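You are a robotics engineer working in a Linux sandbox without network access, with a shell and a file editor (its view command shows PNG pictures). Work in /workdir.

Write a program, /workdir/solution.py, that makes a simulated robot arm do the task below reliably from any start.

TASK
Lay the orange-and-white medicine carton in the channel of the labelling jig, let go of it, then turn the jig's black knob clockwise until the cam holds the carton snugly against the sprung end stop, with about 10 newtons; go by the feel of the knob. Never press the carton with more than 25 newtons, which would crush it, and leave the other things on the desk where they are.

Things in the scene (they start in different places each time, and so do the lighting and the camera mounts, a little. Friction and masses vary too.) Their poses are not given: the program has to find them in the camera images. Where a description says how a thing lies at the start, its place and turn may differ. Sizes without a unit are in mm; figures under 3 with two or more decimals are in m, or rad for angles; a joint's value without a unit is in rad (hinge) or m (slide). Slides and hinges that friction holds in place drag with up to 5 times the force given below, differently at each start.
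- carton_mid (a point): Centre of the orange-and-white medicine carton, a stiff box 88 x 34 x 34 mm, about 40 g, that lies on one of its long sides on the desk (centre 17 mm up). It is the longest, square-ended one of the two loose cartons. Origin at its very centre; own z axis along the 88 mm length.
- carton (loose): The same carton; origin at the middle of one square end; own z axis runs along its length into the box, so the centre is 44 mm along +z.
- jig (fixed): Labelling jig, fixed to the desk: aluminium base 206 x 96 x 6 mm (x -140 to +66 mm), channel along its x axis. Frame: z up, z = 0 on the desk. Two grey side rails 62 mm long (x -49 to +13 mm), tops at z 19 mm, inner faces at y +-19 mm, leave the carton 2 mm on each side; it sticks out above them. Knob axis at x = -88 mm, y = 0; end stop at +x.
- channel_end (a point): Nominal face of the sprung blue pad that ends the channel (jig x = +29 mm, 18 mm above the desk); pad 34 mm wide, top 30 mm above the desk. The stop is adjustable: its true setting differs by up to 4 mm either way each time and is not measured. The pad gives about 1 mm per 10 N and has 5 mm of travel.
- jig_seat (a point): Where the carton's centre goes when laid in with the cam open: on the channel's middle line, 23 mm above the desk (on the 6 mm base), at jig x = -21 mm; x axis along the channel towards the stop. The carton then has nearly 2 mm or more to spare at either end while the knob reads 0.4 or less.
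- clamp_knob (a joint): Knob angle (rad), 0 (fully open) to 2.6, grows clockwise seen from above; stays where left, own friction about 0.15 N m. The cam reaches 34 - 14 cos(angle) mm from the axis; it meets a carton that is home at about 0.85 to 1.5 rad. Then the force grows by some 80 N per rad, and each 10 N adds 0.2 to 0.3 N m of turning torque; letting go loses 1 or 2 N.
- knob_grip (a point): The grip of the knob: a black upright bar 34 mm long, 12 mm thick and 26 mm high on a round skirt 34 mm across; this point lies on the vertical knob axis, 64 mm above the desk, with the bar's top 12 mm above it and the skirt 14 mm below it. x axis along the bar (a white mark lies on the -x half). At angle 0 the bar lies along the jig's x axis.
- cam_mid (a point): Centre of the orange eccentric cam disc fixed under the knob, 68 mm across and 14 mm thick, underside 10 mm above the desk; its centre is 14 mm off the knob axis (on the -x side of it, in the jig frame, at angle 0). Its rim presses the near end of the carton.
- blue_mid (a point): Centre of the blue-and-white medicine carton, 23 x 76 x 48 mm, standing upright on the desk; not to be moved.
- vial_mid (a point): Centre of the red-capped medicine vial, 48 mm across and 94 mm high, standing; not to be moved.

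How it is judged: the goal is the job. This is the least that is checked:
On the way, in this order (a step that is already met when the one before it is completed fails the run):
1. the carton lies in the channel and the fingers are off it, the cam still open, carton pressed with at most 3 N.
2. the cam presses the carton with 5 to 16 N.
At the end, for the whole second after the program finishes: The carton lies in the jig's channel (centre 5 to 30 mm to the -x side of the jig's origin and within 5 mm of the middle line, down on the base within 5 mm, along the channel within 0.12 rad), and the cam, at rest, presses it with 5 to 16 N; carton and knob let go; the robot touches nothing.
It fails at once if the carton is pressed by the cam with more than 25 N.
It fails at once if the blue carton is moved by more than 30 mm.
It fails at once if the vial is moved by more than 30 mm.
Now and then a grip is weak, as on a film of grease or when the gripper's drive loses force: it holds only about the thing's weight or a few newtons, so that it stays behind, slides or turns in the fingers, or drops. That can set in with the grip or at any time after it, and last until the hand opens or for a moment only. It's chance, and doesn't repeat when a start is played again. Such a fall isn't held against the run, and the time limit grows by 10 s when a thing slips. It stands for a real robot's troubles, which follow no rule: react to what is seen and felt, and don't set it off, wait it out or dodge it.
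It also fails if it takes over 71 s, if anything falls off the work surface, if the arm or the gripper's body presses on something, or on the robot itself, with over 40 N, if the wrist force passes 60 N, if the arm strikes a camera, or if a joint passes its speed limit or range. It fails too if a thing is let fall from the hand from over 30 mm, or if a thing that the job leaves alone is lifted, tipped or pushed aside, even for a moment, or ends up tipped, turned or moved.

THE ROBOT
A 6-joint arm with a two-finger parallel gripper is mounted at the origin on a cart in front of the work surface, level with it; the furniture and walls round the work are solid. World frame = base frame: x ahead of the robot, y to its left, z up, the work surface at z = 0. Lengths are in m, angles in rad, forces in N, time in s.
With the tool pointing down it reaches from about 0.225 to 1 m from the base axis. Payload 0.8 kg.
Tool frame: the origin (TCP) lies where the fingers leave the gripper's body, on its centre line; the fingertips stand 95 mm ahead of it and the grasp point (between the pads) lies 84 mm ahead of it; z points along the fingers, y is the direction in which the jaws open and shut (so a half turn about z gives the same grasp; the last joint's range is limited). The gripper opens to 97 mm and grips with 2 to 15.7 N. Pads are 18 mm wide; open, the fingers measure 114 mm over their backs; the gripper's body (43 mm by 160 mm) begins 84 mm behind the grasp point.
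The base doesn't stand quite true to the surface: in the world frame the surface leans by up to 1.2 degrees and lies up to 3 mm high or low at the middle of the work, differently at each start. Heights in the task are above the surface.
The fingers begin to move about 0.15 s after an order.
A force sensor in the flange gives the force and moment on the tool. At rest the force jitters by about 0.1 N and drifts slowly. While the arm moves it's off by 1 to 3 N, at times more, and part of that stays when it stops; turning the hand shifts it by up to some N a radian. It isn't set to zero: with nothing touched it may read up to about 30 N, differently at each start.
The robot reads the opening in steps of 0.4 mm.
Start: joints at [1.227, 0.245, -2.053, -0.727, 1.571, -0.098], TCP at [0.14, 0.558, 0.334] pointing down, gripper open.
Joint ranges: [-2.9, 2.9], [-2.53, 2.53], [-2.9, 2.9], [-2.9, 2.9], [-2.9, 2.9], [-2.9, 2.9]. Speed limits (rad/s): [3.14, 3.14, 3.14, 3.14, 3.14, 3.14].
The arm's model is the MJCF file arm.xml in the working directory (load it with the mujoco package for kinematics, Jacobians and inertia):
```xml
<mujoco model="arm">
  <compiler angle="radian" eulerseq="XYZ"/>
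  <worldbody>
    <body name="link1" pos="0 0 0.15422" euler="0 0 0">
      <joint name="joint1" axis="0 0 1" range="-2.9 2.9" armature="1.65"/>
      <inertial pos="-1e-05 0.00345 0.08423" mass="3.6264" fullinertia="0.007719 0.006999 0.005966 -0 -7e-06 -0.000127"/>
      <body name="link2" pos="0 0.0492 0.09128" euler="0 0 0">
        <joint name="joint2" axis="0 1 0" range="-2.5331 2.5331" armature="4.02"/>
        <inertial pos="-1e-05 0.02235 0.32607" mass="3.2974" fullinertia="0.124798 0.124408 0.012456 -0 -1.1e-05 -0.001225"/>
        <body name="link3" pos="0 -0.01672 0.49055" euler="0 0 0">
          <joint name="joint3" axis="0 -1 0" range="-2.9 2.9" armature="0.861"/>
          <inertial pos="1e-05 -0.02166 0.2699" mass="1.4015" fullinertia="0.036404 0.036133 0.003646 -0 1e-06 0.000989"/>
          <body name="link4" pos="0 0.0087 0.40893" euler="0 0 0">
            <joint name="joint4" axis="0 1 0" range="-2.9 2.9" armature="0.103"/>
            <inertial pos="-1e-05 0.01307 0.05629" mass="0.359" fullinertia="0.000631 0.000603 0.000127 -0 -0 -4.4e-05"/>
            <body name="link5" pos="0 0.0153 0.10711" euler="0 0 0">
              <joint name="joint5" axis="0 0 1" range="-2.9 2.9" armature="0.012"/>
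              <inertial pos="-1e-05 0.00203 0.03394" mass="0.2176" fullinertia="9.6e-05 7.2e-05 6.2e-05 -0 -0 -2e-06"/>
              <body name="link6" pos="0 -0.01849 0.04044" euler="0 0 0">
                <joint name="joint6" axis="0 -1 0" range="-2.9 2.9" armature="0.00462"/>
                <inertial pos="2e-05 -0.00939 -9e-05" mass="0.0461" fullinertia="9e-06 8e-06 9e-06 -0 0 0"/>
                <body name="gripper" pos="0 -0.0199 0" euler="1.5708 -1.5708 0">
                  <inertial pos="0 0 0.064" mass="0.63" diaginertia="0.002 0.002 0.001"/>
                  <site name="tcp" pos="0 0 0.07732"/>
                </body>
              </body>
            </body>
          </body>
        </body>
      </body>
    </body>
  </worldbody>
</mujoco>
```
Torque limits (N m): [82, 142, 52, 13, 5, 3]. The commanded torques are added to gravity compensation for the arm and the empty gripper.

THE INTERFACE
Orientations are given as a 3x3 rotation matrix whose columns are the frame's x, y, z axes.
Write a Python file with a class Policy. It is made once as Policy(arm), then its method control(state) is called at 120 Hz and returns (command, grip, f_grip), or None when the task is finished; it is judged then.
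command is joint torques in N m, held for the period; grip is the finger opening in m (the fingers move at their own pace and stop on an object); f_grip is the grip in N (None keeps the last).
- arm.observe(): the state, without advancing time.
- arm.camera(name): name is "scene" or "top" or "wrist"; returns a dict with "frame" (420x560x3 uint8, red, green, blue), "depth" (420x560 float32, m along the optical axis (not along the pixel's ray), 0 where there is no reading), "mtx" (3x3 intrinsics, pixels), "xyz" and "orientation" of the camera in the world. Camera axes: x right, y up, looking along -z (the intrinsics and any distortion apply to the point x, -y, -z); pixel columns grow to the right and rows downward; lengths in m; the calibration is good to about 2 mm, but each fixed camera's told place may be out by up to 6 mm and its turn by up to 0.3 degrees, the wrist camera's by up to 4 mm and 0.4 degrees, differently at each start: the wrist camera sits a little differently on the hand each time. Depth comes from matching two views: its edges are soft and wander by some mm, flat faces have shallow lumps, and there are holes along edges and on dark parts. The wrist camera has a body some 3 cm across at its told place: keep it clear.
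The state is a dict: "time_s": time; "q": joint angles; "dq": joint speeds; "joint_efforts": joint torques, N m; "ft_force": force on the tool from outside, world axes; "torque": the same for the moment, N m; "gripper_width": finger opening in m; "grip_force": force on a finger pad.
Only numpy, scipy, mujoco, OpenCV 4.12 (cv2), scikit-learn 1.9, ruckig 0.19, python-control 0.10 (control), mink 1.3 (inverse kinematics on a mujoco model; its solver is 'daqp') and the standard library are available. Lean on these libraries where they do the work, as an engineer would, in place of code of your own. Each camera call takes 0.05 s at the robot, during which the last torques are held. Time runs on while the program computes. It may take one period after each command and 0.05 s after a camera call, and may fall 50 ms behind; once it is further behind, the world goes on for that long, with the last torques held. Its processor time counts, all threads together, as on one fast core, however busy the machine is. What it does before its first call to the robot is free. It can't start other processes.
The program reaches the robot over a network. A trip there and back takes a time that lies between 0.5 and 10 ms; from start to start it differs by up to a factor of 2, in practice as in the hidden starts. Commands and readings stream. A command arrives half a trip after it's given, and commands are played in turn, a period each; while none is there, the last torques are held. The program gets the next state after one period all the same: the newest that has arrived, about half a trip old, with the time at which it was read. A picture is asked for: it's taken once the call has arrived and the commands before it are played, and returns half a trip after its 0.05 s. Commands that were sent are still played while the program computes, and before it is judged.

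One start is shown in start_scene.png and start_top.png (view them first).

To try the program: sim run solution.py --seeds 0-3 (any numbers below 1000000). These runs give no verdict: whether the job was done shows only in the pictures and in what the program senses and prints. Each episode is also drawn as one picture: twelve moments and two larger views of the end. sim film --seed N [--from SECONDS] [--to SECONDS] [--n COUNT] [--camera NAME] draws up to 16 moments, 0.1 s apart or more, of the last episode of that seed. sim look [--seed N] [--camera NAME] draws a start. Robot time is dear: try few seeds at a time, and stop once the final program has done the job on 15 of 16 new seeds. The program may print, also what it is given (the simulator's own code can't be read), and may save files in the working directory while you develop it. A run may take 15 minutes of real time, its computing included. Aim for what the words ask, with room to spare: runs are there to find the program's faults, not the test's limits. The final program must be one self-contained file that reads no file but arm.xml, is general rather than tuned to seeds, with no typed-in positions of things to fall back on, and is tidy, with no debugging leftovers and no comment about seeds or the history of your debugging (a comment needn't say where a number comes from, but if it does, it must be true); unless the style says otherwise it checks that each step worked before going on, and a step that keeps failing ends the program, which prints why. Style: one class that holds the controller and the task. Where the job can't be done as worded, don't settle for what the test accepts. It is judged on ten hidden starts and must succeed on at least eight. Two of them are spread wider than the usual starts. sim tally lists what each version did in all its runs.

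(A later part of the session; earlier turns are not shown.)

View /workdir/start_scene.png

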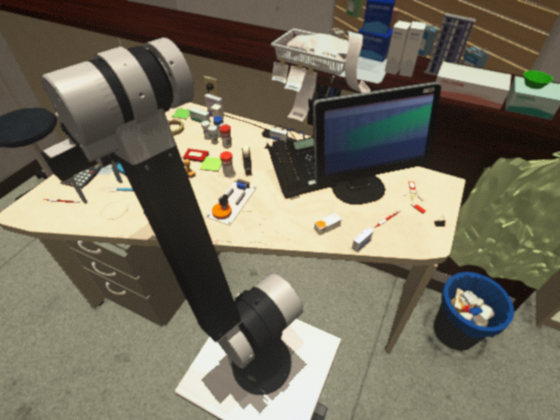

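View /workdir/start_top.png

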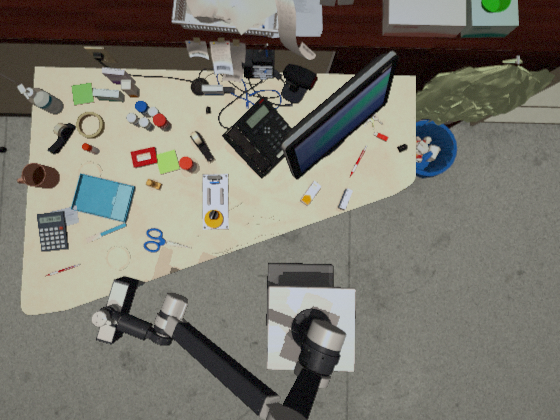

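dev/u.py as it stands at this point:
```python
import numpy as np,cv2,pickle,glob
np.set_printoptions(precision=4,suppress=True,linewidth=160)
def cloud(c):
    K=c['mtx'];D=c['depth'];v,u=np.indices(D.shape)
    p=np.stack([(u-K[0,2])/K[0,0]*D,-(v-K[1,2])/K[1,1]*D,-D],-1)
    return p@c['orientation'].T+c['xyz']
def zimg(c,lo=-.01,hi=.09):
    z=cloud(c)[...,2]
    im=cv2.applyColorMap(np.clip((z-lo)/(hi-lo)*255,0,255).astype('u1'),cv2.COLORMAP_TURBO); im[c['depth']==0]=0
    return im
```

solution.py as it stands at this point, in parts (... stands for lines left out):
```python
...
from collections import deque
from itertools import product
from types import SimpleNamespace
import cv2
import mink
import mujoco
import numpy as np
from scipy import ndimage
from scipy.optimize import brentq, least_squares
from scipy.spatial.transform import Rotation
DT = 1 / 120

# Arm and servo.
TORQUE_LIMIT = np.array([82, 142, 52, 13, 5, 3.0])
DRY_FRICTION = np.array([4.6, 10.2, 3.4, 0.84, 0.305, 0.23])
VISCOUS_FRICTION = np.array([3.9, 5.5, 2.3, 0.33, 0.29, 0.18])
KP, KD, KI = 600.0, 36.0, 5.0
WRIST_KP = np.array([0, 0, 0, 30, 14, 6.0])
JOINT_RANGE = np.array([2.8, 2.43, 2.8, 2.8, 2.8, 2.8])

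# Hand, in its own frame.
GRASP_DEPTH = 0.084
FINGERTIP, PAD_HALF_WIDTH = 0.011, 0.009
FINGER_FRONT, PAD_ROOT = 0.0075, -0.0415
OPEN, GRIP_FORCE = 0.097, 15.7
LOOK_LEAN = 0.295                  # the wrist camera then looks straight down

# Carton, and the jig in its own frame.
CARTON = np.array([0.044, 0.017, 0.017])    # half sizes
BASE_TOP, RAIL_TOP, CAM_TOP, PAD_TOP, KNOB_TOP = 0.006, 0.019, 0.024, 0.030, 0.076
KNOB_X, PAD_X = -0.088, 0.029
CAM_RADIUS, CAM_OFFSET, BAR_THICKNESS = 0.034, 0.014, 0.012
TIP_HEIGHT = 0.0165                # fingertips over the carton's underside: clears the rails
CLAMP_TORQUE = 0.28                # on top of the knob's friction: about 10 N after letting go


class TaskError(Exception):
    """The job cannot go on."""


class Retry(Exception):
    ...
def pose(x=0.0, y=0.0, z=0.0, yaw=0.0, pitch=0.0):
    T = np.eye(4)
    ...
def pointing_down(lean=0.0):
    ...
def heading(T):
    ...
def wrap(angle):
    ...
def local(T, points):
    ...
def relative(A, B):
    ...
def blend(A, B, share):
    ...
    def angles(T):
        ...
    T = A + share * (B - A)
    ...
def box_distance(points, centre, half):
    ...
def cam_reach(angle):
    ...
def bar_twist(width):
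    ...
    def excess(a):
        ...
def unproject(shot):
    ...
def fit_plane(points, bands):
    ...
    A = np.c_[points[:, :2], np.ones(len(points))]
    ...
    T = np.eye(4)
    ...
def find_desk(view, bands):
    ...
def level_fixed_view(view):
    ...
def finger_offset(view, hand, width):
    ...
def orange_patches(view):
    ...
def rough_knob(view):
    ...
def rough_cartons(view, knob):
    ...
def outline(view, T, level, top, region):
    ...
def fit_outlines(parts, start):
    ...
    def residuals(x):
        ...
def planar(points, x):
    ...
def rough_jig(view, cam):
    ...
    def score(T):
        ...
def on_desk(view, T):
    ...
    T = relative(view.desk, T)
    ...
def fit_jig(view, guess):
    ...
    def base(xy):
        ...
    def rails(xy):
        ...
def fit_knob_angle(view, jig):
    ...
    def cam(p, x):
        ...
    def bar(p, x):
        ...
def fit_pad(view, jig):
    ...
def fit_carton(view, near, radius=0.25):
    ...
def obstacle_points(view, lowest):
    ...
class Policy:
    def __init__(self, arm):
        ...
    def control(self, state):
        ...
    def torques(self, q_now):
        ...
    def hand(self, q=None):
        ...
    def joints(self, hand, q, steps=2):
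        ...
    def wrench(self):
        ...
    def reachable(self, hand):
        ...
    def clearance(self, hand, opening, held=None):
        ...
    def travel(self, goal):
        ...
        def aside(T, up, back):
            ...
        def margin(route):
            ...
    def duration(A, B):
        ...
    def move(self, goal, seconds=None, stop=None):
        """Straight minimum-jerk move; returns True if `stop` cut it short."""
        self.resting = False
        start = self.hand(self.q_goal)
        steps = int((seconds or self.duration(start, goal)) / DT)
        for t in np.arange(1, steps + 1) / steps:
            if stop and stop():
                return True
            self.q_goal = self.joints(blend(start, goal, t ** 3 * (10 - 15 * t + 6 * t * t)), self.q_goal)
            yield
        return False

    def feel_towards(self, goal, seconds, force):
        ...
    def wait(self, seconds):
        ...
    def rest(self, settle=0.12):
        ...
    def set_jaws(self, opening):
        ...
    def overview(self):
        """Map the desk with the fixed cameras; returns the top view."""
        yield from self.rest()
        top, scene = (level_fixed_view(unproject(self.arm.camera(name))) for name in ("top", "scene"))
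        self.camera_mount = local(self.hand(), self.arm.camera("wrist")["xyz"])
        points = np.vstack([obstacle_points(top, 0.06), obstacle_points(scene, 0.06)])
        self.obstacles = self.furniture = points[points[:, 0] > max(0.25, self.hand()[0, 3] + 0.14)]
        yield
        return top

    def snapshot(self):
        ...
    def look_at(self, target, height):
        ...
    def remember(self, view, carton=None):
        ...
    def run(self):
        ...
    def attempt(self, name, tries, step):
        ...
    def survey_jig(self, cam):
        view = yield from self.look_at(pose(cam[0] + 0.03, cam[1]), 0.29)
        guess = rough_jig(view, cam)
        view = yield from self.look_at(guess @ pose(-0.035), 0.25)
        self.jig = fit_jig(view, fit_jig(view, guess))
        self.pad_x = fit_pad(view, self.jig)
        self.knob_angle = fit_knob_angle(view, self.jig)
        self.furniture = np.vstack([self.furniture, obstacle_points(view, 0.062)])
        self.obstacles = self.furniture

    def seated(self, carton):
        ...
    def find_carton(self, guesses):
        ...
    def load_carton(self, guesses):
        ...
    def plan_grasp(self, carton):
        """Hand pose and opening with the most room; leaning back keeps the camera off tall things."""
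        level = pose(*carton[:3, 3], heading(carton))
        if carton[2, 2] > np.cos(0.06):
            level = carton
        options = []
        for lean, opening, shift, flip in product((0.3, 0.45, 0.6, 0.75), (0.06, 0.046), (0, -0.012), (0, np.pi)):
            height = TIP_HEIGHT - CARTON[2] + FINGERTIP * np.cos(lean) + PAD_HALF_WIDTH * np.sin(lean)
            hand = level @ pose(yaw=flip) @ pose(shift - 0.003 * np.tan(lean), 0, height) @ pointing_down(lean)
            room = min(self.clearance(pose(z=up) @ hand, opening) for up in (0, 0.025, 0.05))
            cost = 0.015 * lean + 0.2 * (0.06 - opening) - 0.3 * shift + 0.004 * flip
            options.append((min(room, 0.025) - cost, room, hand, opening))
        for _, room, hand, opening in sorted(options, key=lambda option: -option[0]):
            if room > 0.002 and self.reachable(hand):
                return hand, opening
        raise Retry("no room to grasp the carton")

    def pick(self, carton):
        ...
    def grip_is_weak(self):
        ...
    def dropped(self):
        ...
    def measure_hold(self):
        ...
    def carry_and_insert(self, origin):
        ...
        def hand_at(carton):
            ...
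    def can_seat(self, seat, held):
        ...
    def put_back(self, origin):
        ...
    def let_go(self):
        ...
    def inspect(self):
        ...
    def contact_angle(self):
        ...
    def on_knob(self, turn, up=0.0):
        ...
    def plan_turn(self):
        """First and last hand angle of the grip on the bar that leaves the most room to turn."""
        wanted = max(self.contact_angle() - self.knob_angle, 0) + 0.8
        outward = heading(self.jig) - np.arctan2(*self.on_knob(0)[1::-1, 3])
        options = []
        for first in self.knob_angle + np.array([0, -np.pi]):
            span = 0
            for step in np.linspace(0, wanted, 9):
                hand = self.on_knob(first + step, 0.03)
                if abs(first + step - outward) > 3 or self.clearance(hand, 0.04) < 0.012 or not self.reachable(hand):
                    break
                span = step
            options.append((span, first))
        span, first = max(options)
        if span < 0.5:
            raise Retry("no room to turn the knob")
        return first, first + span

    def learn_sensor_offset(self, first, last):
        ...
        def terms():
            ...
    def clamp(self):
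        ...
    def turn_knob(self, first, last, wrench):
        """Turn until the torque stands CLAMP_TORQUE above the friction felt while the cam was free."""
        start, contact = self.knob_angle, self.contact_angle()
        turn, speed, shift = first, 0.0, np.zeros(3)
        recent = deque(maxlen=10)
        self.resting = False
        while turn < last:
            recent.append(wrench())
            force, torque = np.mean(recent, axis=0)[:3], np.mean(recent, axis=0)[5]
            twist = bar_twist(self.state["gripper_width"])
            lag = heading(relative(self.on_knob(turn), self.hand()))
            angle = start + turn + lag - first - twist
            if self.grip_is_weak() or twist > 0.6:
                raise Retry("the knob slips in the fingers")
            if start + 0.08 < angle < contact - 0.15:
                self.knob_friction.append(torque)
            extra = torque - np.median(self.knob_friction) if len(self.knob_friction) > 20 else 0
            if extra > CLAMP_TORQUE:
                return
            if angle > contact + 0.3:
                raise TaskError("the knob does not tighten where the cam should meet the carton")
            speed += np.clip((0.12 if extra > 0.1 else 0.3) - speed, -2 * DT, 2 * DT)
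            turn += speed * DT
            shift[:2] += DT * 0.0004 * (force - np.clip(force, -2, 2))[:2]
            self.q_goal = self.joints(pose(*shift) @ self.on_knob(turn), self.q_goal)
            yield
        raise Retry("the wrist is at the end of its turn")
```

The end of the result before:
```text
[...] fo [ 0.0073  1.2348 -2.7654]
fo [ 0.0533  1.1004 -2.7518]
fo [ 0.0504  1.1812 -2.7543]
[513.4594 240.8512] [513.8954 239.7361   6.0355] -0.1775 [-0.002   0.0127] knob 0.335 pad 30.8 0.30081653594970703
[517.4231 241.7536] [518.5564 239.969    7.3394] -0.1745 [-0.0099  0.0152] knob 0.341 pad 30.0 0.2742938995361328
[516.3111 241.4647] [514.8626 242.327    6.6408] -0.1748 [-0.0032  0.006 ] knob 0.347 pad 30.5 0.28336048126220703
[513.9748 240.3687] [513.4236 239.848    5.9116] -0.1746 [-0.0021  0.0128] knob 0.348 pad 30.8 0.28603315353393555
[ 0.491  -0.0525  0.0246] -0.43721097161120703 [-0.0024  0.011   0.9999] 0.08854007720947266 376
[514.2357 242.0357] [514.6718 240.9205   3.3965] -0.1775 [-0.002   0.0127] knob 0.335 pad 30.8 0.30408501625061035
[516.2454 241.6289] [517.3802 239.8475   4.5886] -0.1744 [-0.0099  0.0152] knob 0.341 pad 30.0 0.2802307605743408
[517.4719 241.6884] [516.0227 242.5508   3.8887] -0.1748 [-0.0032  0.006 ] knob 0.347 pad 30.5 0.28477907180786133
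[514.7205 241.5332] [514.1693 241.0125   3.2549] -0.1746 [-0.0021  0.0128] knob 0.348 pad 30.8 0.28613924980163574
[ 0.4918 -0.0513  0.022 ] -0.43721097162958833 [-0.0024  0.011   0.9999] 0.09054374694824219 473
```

```bash
cd /workdir; cat > dev/hook.py <<'E'

import pickle, time, traceback
np.set_printoptions(precision=4,suppress=True,linewidth=160)
_P=Policy
class Policy(_P):
    def __init__(s,arm):
        s.log=[];s.pics=[];s.klog=[];s.ev=[]
        class A:
            def camera(_,n):
                c=arm.camera(n);s.pics.append(dict(c,name=n,H=s.hand(),w=s.state['gripper_width'],t=s.state['time_s']));return c
        super().__init__(A())
    def say(s,*a): print('%.1f'%s.state['time_s'],*a)
    def control(s,st):
        try: r=super().control(st)
        except Exception: traceback.print_exc(file=__import__('sys').stdout);r=None
        if r is None:
            pickle.dump(dict(log=np.array(s.log),pics=s.pics,k=np.array(s.klog),jig=s.jig,pad=s.pad_x),open('/workdir/dev/r%d.pkl'%(time.time()*10%1e8),'wb'))
        else: s.log.append(np.r_[st['time_s'],s.hand()[:3,3],s.hand(s.q_goal)[:3,3],st['ft_force'],st['torque'],st['gripper_width'],st['grip_force'],st['q'],s.q_goal,r[0]])
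        return r
    def survey_jig(s,*a,**k):
        yield from super().survey_jig(*a,**k);s.say('jig',s.jig[:3,3],'yaw %.3f pad %.1f knob %.2f contact %.3f'%(heading(s.jig),s.pad_x*1e3,s.knob_angle,s.contact_angle()),'camerr',s.camera_errors[-1]*1e3)
    def plan_grasp(s,c):
        r=super().plan_grasp(c);s.say('grasp',c[:3,3],'yaw %.2f lean %.2f open %.3f clr %.3f'%(heading(c),np.arcsin(r[0][2,0]),r[1],s.clearance(r[0],r[1])),'flip',wrap(heading(r[0])-heading(c)).round(1));return r
    def measure_hold(s):
        r=yield from super().measure_hold();s.say('hold',None if r is None else ((r[:3,3]*1e3).round(1),r[2,0].round(3)),'was',(s.held[:3,3]*1e3).round(1),s.held[2,0].round(3),'w',s.state['gripper_width'],'%.1f'%s.state['grip_force']);return r
    def feel_towards(s,g,*a):
        r=yield from super().feel_towards(g,*a)
        if r or (s.held is not None): s.say('feel',r,'short by',((s.hand()-g)[:3,3]*1e3).round(1))
        return r
    def seated(s,c):
        r=super().seated(c)
        if c is not None and np.linalg.norm(c[:2,3]-s.jig[:2,3])<.08: T=relative(s.jig,c);s.say('seated',r,(T[:3,3]*1e3).round(1),T[:3,0],T[:3,2])
        return r
    def turn_knob(s,first,last,w,*a):
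        s.say('turn',first,last)
        def w2():
            x=w();s.klog.append(np.r_[s.state['time_s'],-heading(relative(s.on_knob(first),s.hand()))*-1,s.state['gripper_width'],s.state['grip_force'],x,s.knob_angle,s.contact_angle()]);return x
        r=yield from super().turn_knob(first,last,w2,*a)
        s.say('friction %.3f n %d w %.4f'%(np.median(s.knob_friction),len(s.knob_friction),s.state['gripper_width']))
        return r
    def inspect(s):
        yield from super().inspect();s.say('knob %.3f past contact %.3f'%(s.knob_angle,s.knob_angle-s.contact_angle()))
E
cat > dev/go.sh <<'E'
cd /workdir; mkdir -p dev/old; mv dev/r*.pkl dev/old 2>/dev/null; cat solution.py dev/hook.py $2 > dev/dbg.py; sim run dev/dbg.py --seeds $1
E
cat > dev/plot.py <<'E'
import sys;sys.path.insert(0,'.')
from u import *
from solution import bar_twist
import matplotlib; matplotlib.use('Agg'); import matplotlib.pyplot as plt
fs=sorted(glob.glob('dev/r*.pkl'))
fig,ax=plt.subplots(len(fs),5,figsize=(22,3.3*len(fs)+1),squeeze=False)
for A,f in zip(ax,fs):
    d=pickle.load(open(f,'rb'));L=d['log'];k=d['k']
    A[0].plot(L[:,0],(L[:,1:4]-L[:,4:7])*1e3);A[0].set_ylim(-4,4);A[1].plot(L[:,0],L[:,9]-L[0,9]);A[1].plot(L[:,0],L[:,14]);A[1].plot(L[:,0],L[:,13]*200)
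    if len(k):
        ang=k[:,10]+k[:,1]-np.array([bar_twist(w) for w in k[:,2]])
        A[2].plot(ang,k[:,9],'.-',ms=2,lw=.4);A[2].axvline(k[0,11]);A[3].plot(k[:,0],k[:,2]*1e3);A[3].plot(k[:,0],k[:,3]);A[3].plot(k[:,0],k[:,9]*20);A[4].plot(k[:,0],k[:,4:7])
    for a in A:a.grid()
plt.tight_layout();plt.savefig('p.png',dpi=85)
E
sh dev/go.sh 0-0; python dev/plot.py
```

View /workdir/p.png

```text
seed 0: ran (26.26 s, 0.84 s of it while the program computed)
  peaks (forces smoothed over 0.04 s; joint_speed as a share of its limit): {'wrist_N': 9.47, 'joint_speed': 0.92}
  printed:
    3.0 jig [0.4637 0.2422 0.0041] yaw -0.336 pad 31.8 knob 0.31 contact 1.414 camerr [-1.7532  2.1541 -0.1311]
    4.9 grasp [0.4627 0.0504 0.0178] yaw 0.90 lean 0.46 open 0.060 clr 0.038 flip -0.0
    7.9 hold (array([-4. ,  0. , 12.4]), np.float64(0.435)) was [-4.4 -0.  12.7] 0.435 w 0.033745 15.7
    11.1 hold (array([-4. ,  0. , 12.4]), np.float64(0.435)) was [-4.   0.  12.4] 0.435 w 0.033745 15.7
    13.1 feel True short by [0.6 0.1 2.2]
    15.1 seated True [-17.    1.   21.9] [ 1.      0.0042 -0.0005] [ 0.0005 -0.0004  1.    ]
    15.1 knob 0.326 past contact -1.088
    18.8 turn 0.3261993421760637 1.2703455094986809
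    24.8 seated True [-13.6  -0.9  21.9] [ 0.9996  0.0273 -0.0005] [ 0.0006 -0.0024  1.    ]
    24.8 knob 1.279 past contact -0.135
    24.8 s, clamping: the wrist is at the end of its turn
    24.8 s, clamping: no room to turn the knob
    24.8 s, clamping: no room to turn the knob
    24.8 s, clamping: no room to turn the knob
    Giving up: clamping failed 4 times
seed 0 drawn, picture: /workdir/pics/film_4_0.png
1 run
```

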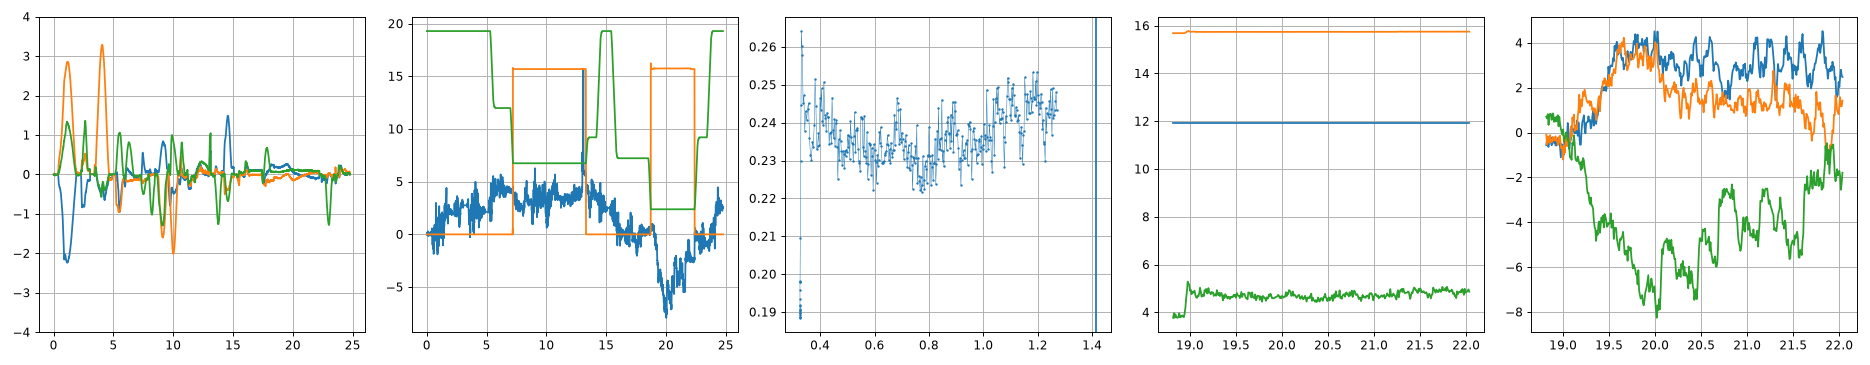

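```bash
cd /workdir; python - <<'E'
from dev.u import *
d=pickle.load(open(sorted(glob.glob('dev/r*.pkl'))[0],'rb'));L=d['log']
v=np.diff(L[:,15:21],axis=0)/np.diff(L[:,0])[:,None]
print(abs(v).max(0),L[abs(v).argmax(0),0])
s=open('solution.py').read()
s=s.replace("""        options = []
        for first in self.knob_angle""","""        away = np.linalg.norm(local(self.on_knob(0), self.furniture)[:, :2], axis=1) > 0.035
        self.obstacles = self.furniture[away]
        options = []
        for first in self.knob_angle""")
s=s.replace("hand = self.on_knob(first + step, 0.03)","hand = self.on_knob(first + step)").replace("self.clearance(hand, 0.04) < 0.012","self.clearance(hand, 0.04) < 0.008")
s=s.replace("""        span, first = max(options)
""","""        self.obstacles = self.furniture
        span, first = max(options)
""")
s=s.replace("shift[:2] += DT * 0.0004 * (force - np.clip(force, -2, 2))[:2]","shift += DT * 0.0004 * (force - np.clip(force, -2, 2))")
s=s.replace("""        start = self.hand(self.q_goal)
        steps = int((seconds or self.duration(start, goal)) / DT)
""","""        start = self.hand(self.q_goal)
        path = [self.q_goal]
        for share in np.linspace(0.2, 1, 5):
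            path.append(self.joints(blend(start, goal, share), path[-1], steps=3))
        quickest = 1.875 * 5 * np.abs(np.diff(path, axis=0)).max() / JOINT_SPEED
        steps = int(max(seconds or self.duration(start, goal), quickest) / DT)
""")
s=s.replace("JOINT_RANGE =","JOINT_SPEED = 2.2\nJOINT_RANGE =")
open('solution.py','w').write(s)
E
sh dev/go.sh 0-2; python dev/plot.py
```

View /workdir/p.png

```text
[1.2525 0.7606 0.7112 1.1488 0.8768 2.8901] [4.0417 5.475  0.9917 1.15   4.     4.05  ]
seed 0: ran (29.22 s, 1.0 s of it while the program computed)
  peaks (forces smoothed over 0.04 s; joint_speed as a share of its limit): {'wrist_N': 8.1, 'joint_speed': 0.7}
  printed:
    3.1 jig [0.4637 0.2423 0.0041] yaw -0.336 pad 32.0 knob 0.31 contact 1.428 camerr [-1.7762  2.1504 -0.1188]
    5.3 grasp [0.4626 0.0505 0.0178] yaw 0.90 lean 0.45 open 0.060 clr 0.039 flip -0.0
    8.4 hold (array([-4.4,  0. , 12.2]), np.float64(0.434)) was [-4.4  0.  12.6] 0.435 w 0.033745 15.7
    11.6 hold (array([-4.4,  0. , 12.2]), np.float64(0.434)) was [-4.4  0.  12.2] 0.434 w 0.033745 15.7
    13.7 feel True short by [0.6 0.1 2.2]
    15.7 seated True [-16.9   1.1  21.9] [1.     0.005  0.0007] [-0.0007 -0.0023  1.    ]
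    15.7 knob 0.315 past contact -1.114
    20.0 turn -2.826982563805448 -0.9132186554649497
    24.6 friction 0.237 n 351 w 0.0131
    27.8 seated True [-11.3  -1.4  21.9] [0.9996 0.0289 0.0006] [-0.0005 -0.0015  1.    ]
    27.8 knob 1.486 past contact 0.057
    Done: carton clamped, knob at 1.49 rad.
seed 1: ran (29.2 s, 1.07 s of it while the program computed)
  peaks (forces smoothed over 0.04 s; joint_speed as a share of its limit): {'wrist_N': 7.97, 'joint_speed': 0.69}
  printed:
    2.9 jig [0.4388 0.4165 0.001 ] yaw 0.317 pad 27.5 knob 0.31 contact 1.092 camerr [-0.8268 -1.9626 -0.2341]
    5.5 grasp [0.4699 0.0717 0.0167] yaw -0.45 lean 0.43 open 0.060 clr 0.025 flip 0.0
    8.6 hold (array([-4.5,  0. , 12.7]), np.float64(0.434)) was [-4.4  0.1 12.7] 0.435 w 0.033745 15.7
    12.8 hold (array([-4.6,  0. , 12.7]), np.float64(0.434)) was [-4.5  0.  12.7] 0.434 w 0.033745 15.7
    15.0 feel True short by [0.4 0.3 1.6]
    16.9 seated True [-18.7   0.2  21.7] [ 1.     -0.0084 -0.0008] [0.0008 0.0021 1.    ]
    16.9 knob 0.328 past contact -0.764
    21.6 turn 0.3275930391419584 1.891720935941424
    25.1 friction 0.227 n 211 w 0.0127
    27.8 seated True [-15.7  -1.4  21.7] [ 0.9998  0.0206 -0.0013] [0.0012 0.001  1.    ]
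    27.8 knob 1.162 past contact 0.070
    Done: carton clamped, knob at 1.16 rad.
seed 2: ran (28.5 s, 0.92 s of it while the program computed)
  peaks (forces smoothed over 0.04 s; joint_speed as a share of its limit): {'wrist_N': 10.87, 'joint_speed': 0.69}
  printed:
    3.0 jig [0.4847 0.3159 0.0027] yaw -0.289 pad 30.4 knob 0.26 contact 1.313 camerr [-2.2649  1.2148  1.0887]
    5.0 grasp [ 0.5349 -0.0156  0.0141] yaw 0.06 lean 0.60 open 0.060 clr 0.038 flip -0.0
    8.1 hold (array([-6.1,  0. , 12.7]), np.float64(0.565)) was [-6.   0.  12.5] 0.565 w 0.033745 15.7
    11.0 hold (array([-6. ,  0. , 12.7]), np.float64(0.565)) was [-6.1  0.  12.7] 0.565 w 0.033745 15.7
    13.2 feel True short by [0.4 0.  1.6]
    15.1 seated True [-17.9  -0.2  21.8] [ 1.     -0.0003 -0.0008] [ 0.0008 -0.0002  1.    ]
    15.1 knob 0.263 past contact -1.049
    19.4 turn -2.878184129126779 -1.0287189183162175
    23.9 friction 0.243 n 325 w 0.0131
    27.1 seated True [-12.9  -2.3  21.8] [ 1.      0.0001 -0.0001] [ 0.0001 -0.0003  1.    ]
    27.1 knob 1.373 past contact 0.060
    Done: carton clamped, knob at 1.37 rad.
seed 0 drawn, picture: /workdir/pics/film_7_0.png
seed 1 drawn, picture: /workdir/pics/film_7_1.png
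seed 2 drawn, picture: /workdir/pics/film_7_2.png
3 run
```

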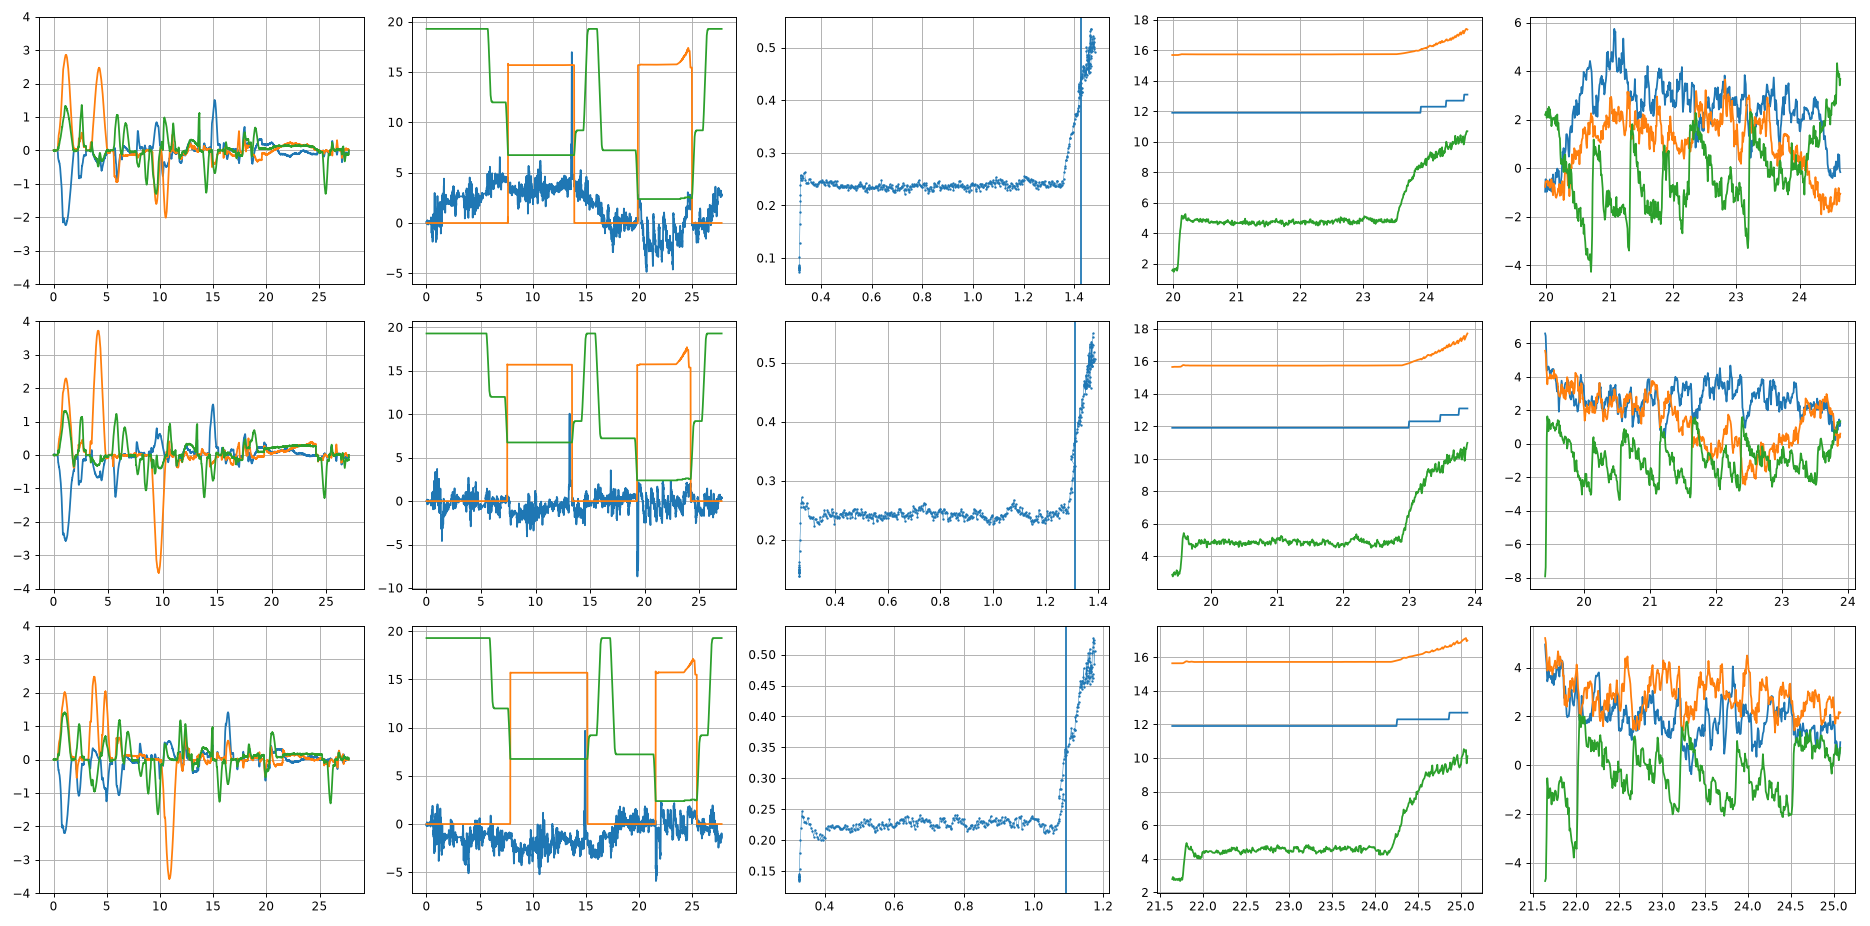

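View /workdir/pics/film_7_2.png

```bash
cd /workdir; sed -i 's/^CLAMP_TORQUE = 0.28/CLAMP_TORQUE = 0.31/' solution.py; cat > dev/back.py <<'E'

_Q=Policy
class Policy(_Q):
    def turn_knob(s,first,last,w,*a):
        yield from super().turn_knob(first,last,w,*a)
        yield from s.wait(.3)
        H=s.hand(s.q_goal)
        for i in range(600):
            s.q_goal=s.joints(H@pose(yaw=-.1*i*DT),s.q_goal)
            s.klog.append(np.r_[s.state['time_s'],heading(relative(s.on_knob(first),s.hand())),s.state['gripper_width'],s.state['grip_force'],w(),s.knob_angle,s.contact_angle()])
            yield
        raise TaskError('test over')
E
sh dev/go.sh 26-26 dev/back.py; mv dev/r*.pkl /tmp;  sh dev/go.sh 33-33 dev/back.py; mv /tmp/r*.pkl dev; python dev/plot.py
```

View /workdir/p.png

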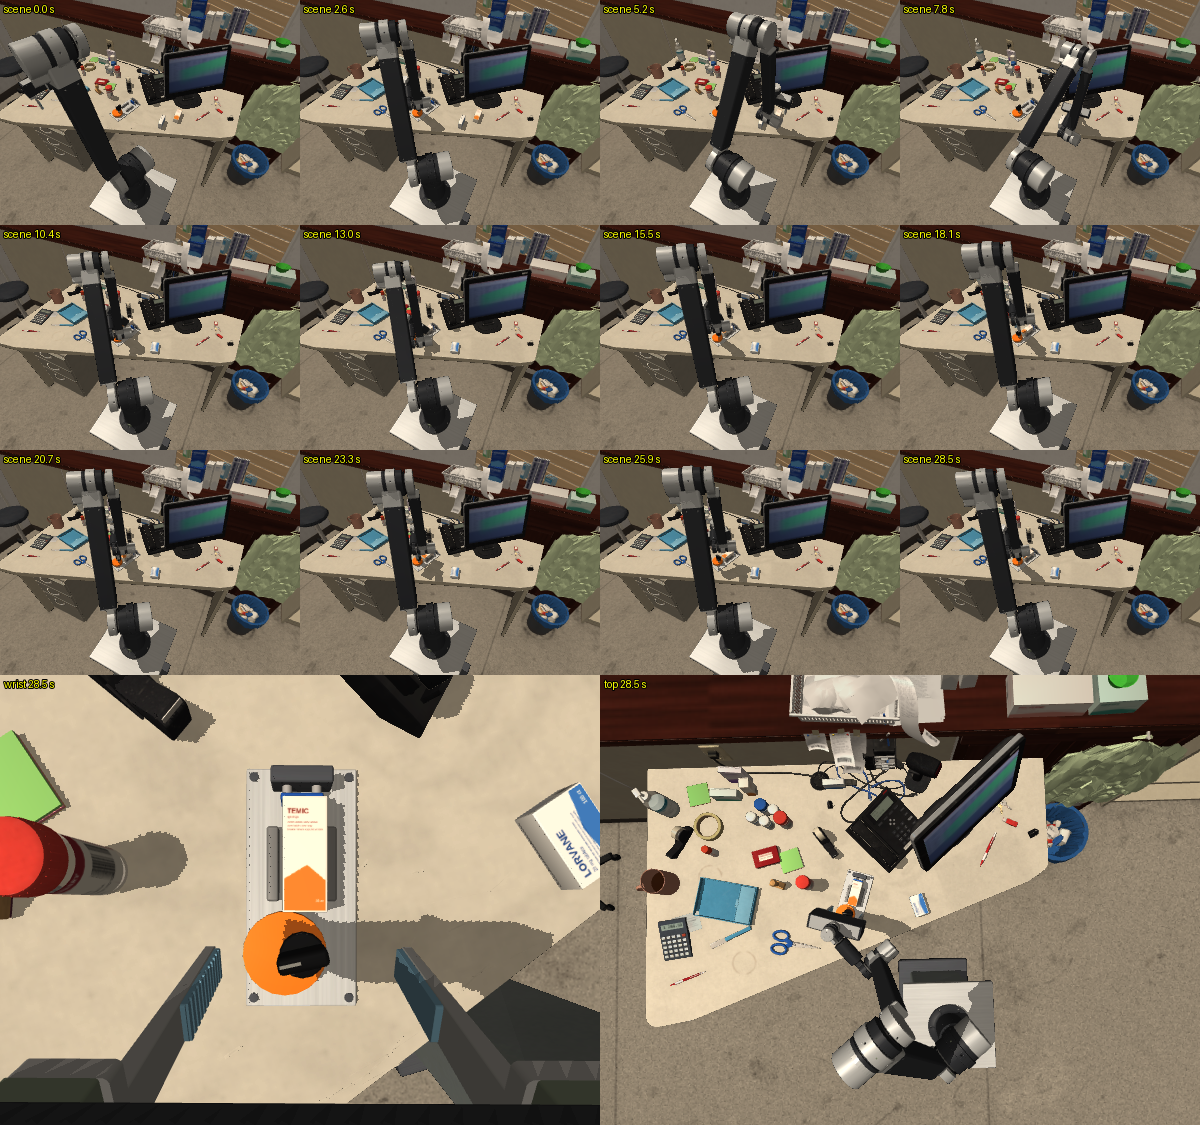

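```text
seed 26: ran (33.3 s, 1.05 s of it while the program computed)
  peaks (forces smoothed over 0.04 s; joint_speed as a share of its limit): {'wrist_N': 18.56, 'joint_speed': 0.69}
  printed:
    3.0 jig [ 0.4814  0.3512 -0.0019] yaw 0.146 pad 31.7 knob 0.32 contact 1.407 camerr [-1.8827  0.0096 -1.0195]
    5.1 grasp [0.5171 0.011  0.0161] yaw 0.72 lean 0.59 open 0.060 clr 0.034 flip -0.0
    8.1 hold (array([-5.8,  0. , 13.3]), np.float64(0.564)) was [-6.   0.1 12.4] 0.564 w 0.033745 15.7
    11.9 hold (array([-5.7,  0. , 13.4]), np.float64(0.564)) was [-5.8  0.  13.3] 0.564 w 0.033745 15.7
    14.2 feel True short by [0.3 0.1 1. ]
    16.1 seated True [-18.    0.2  21.6] [ 1.     -0.0099  0.    ] [-0.     -0.0007  1.    ]
    16.1 knob 0.317 past contact -1.089
    21.4 turn 0.3174960470400626 2.206904128436255
    26.7 friction 0.302 n 340 w 0.0139
    Giving up: test over
seed 26 drawn, picture: /workdir/pics/film_8_26.png
1 run
seed 33: ran (12.8 s, 1.43 s of it while the program computed)
  peaks (forces smoothed over 0.04 s; joint_speed as a share of its limit): {'wrist_N': 0.58, 'joint_speed': 0.33}
  printed:
    3.0 jig [ 0.5026  0.3479 -0.001 ] yaw -0.177 pad 30.0 knob 0.25 contact 1.284 camerr [4.3582 0.8147 1.0988]
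    6.0 s, laying the carton in: no room to grasp the carton
    7.8 s, laying the carton in: no room to grasp the carton
    9.5 s, laying the carton in: no room to grasp the carton
    11.3 s, laying the carton in: no room to grasp the carton
    Giving up: laying the carton in failed 4 times
seed 33 drawn, picture: /workdir/pics/film_9_33.png
1 run
```

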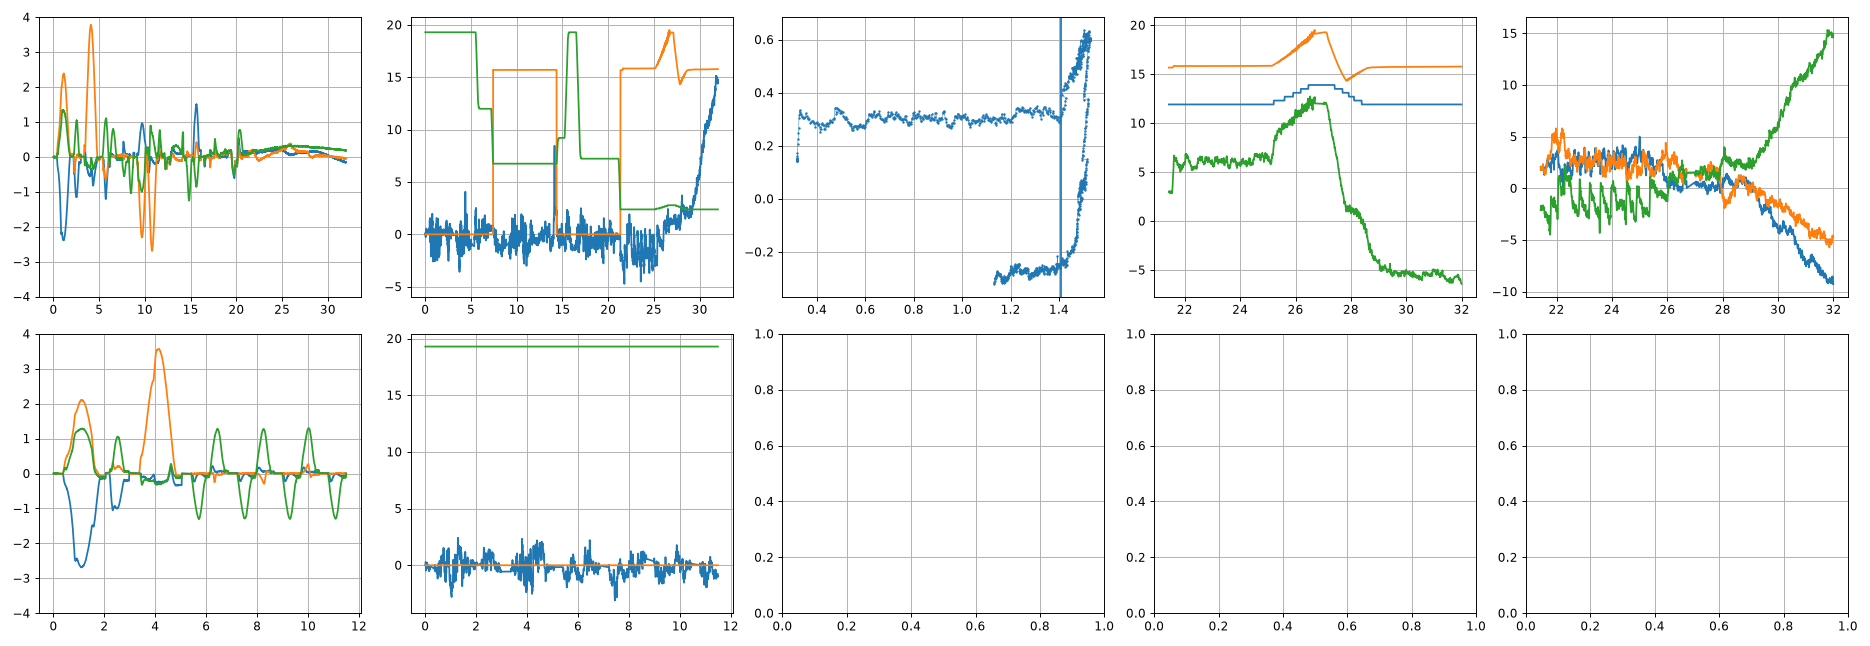

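```bash
cd /workdir; sim film --seed 2 --from 7.5 --to 10.5 --n 12 --camera top; cat > dev/t2.py <<'E'
from u import *
ims=[]
for f,ids in [(sorted(glob.glob('dev/r*.pkl'))[1],[5]),(sorted(glob.glob('dev/old/r*.pkl'))[2],[5])]+[(f,[5]) for f in sorted(glob.glob('dev/old/r*.pkl'))[1::2]]:
    d=pickle.load(open(f,'rb'));c=d['pics'][5];print(c['xyz'])
    ims.append(np.vstack([c['frame'][...,::-1],zimg(c,0,.3)]))
cv2.imwrite('m.png',np.hstack(ims))
E
python dev/t2.py
```

View /workdir/m.png

```text
picture: /workdir/pics/part_0_2.png
[0.4928 0.0007 0.2799]
[ 0.5212 -0.0163  0.2799]
[0.4552 0.0352 0.28  ]
[0.4485 0.0865 0.2799]
```

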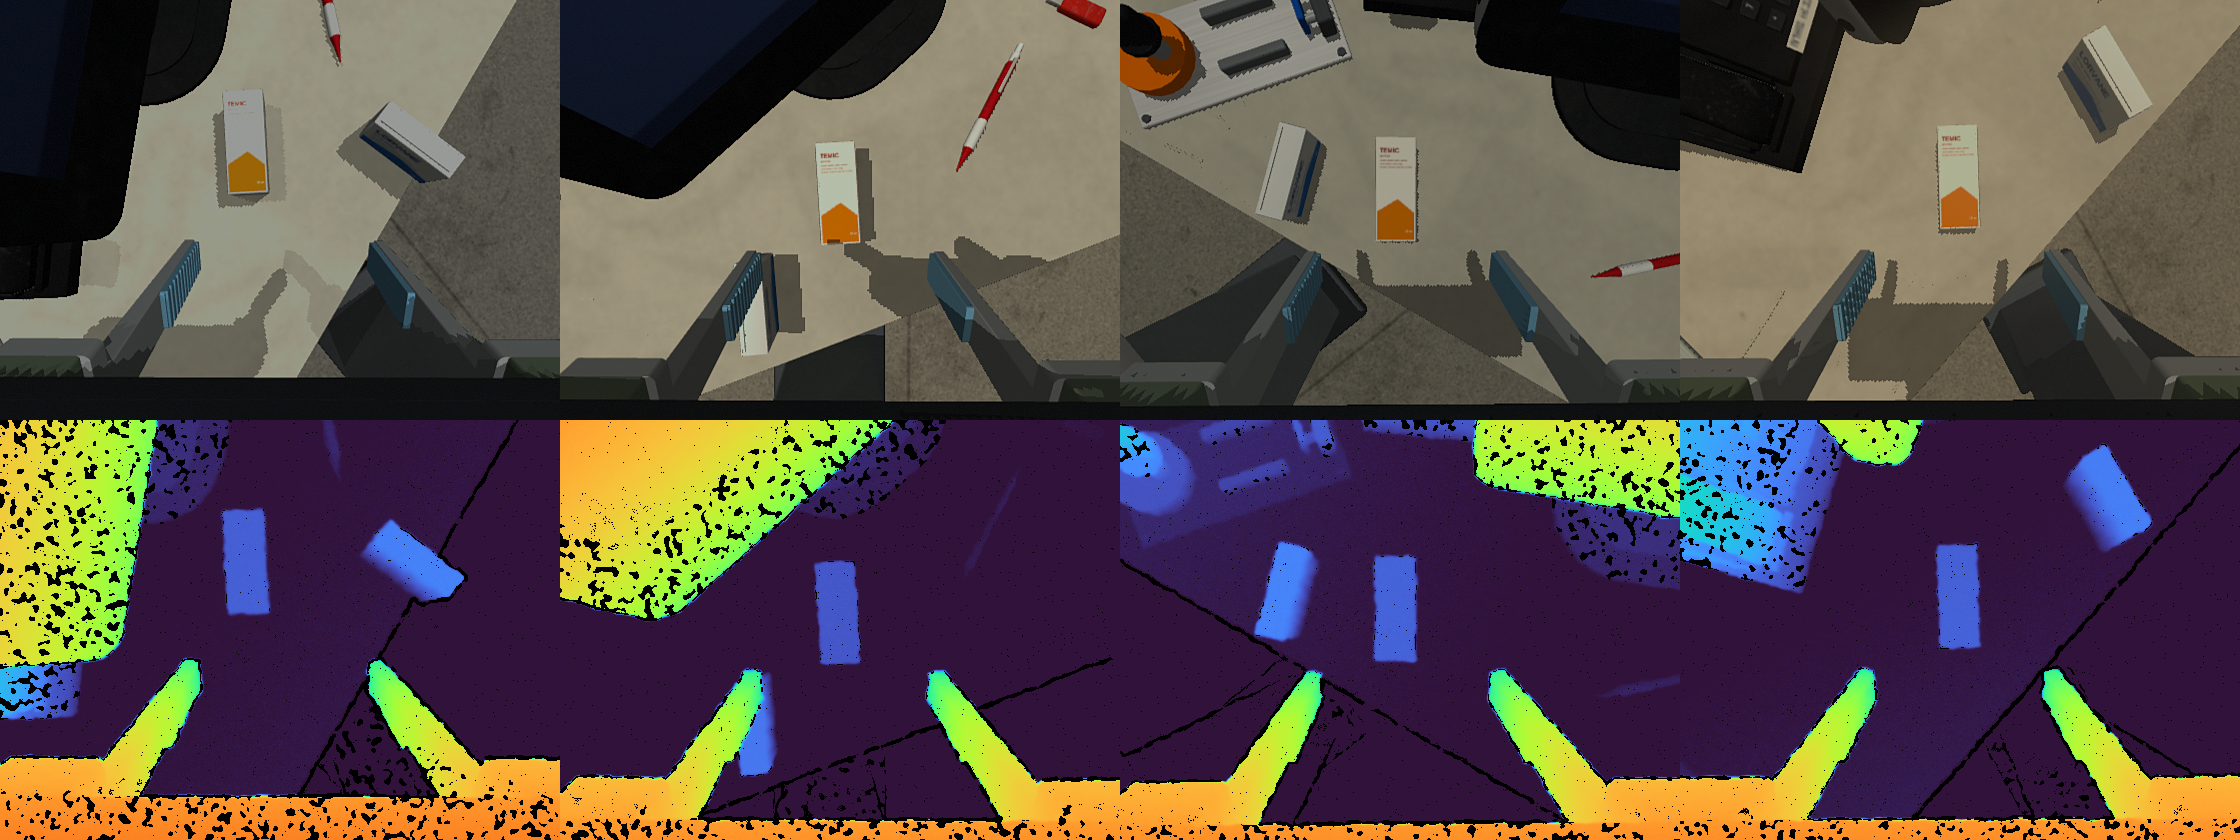

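View /workdir/pics/part_0_2.png

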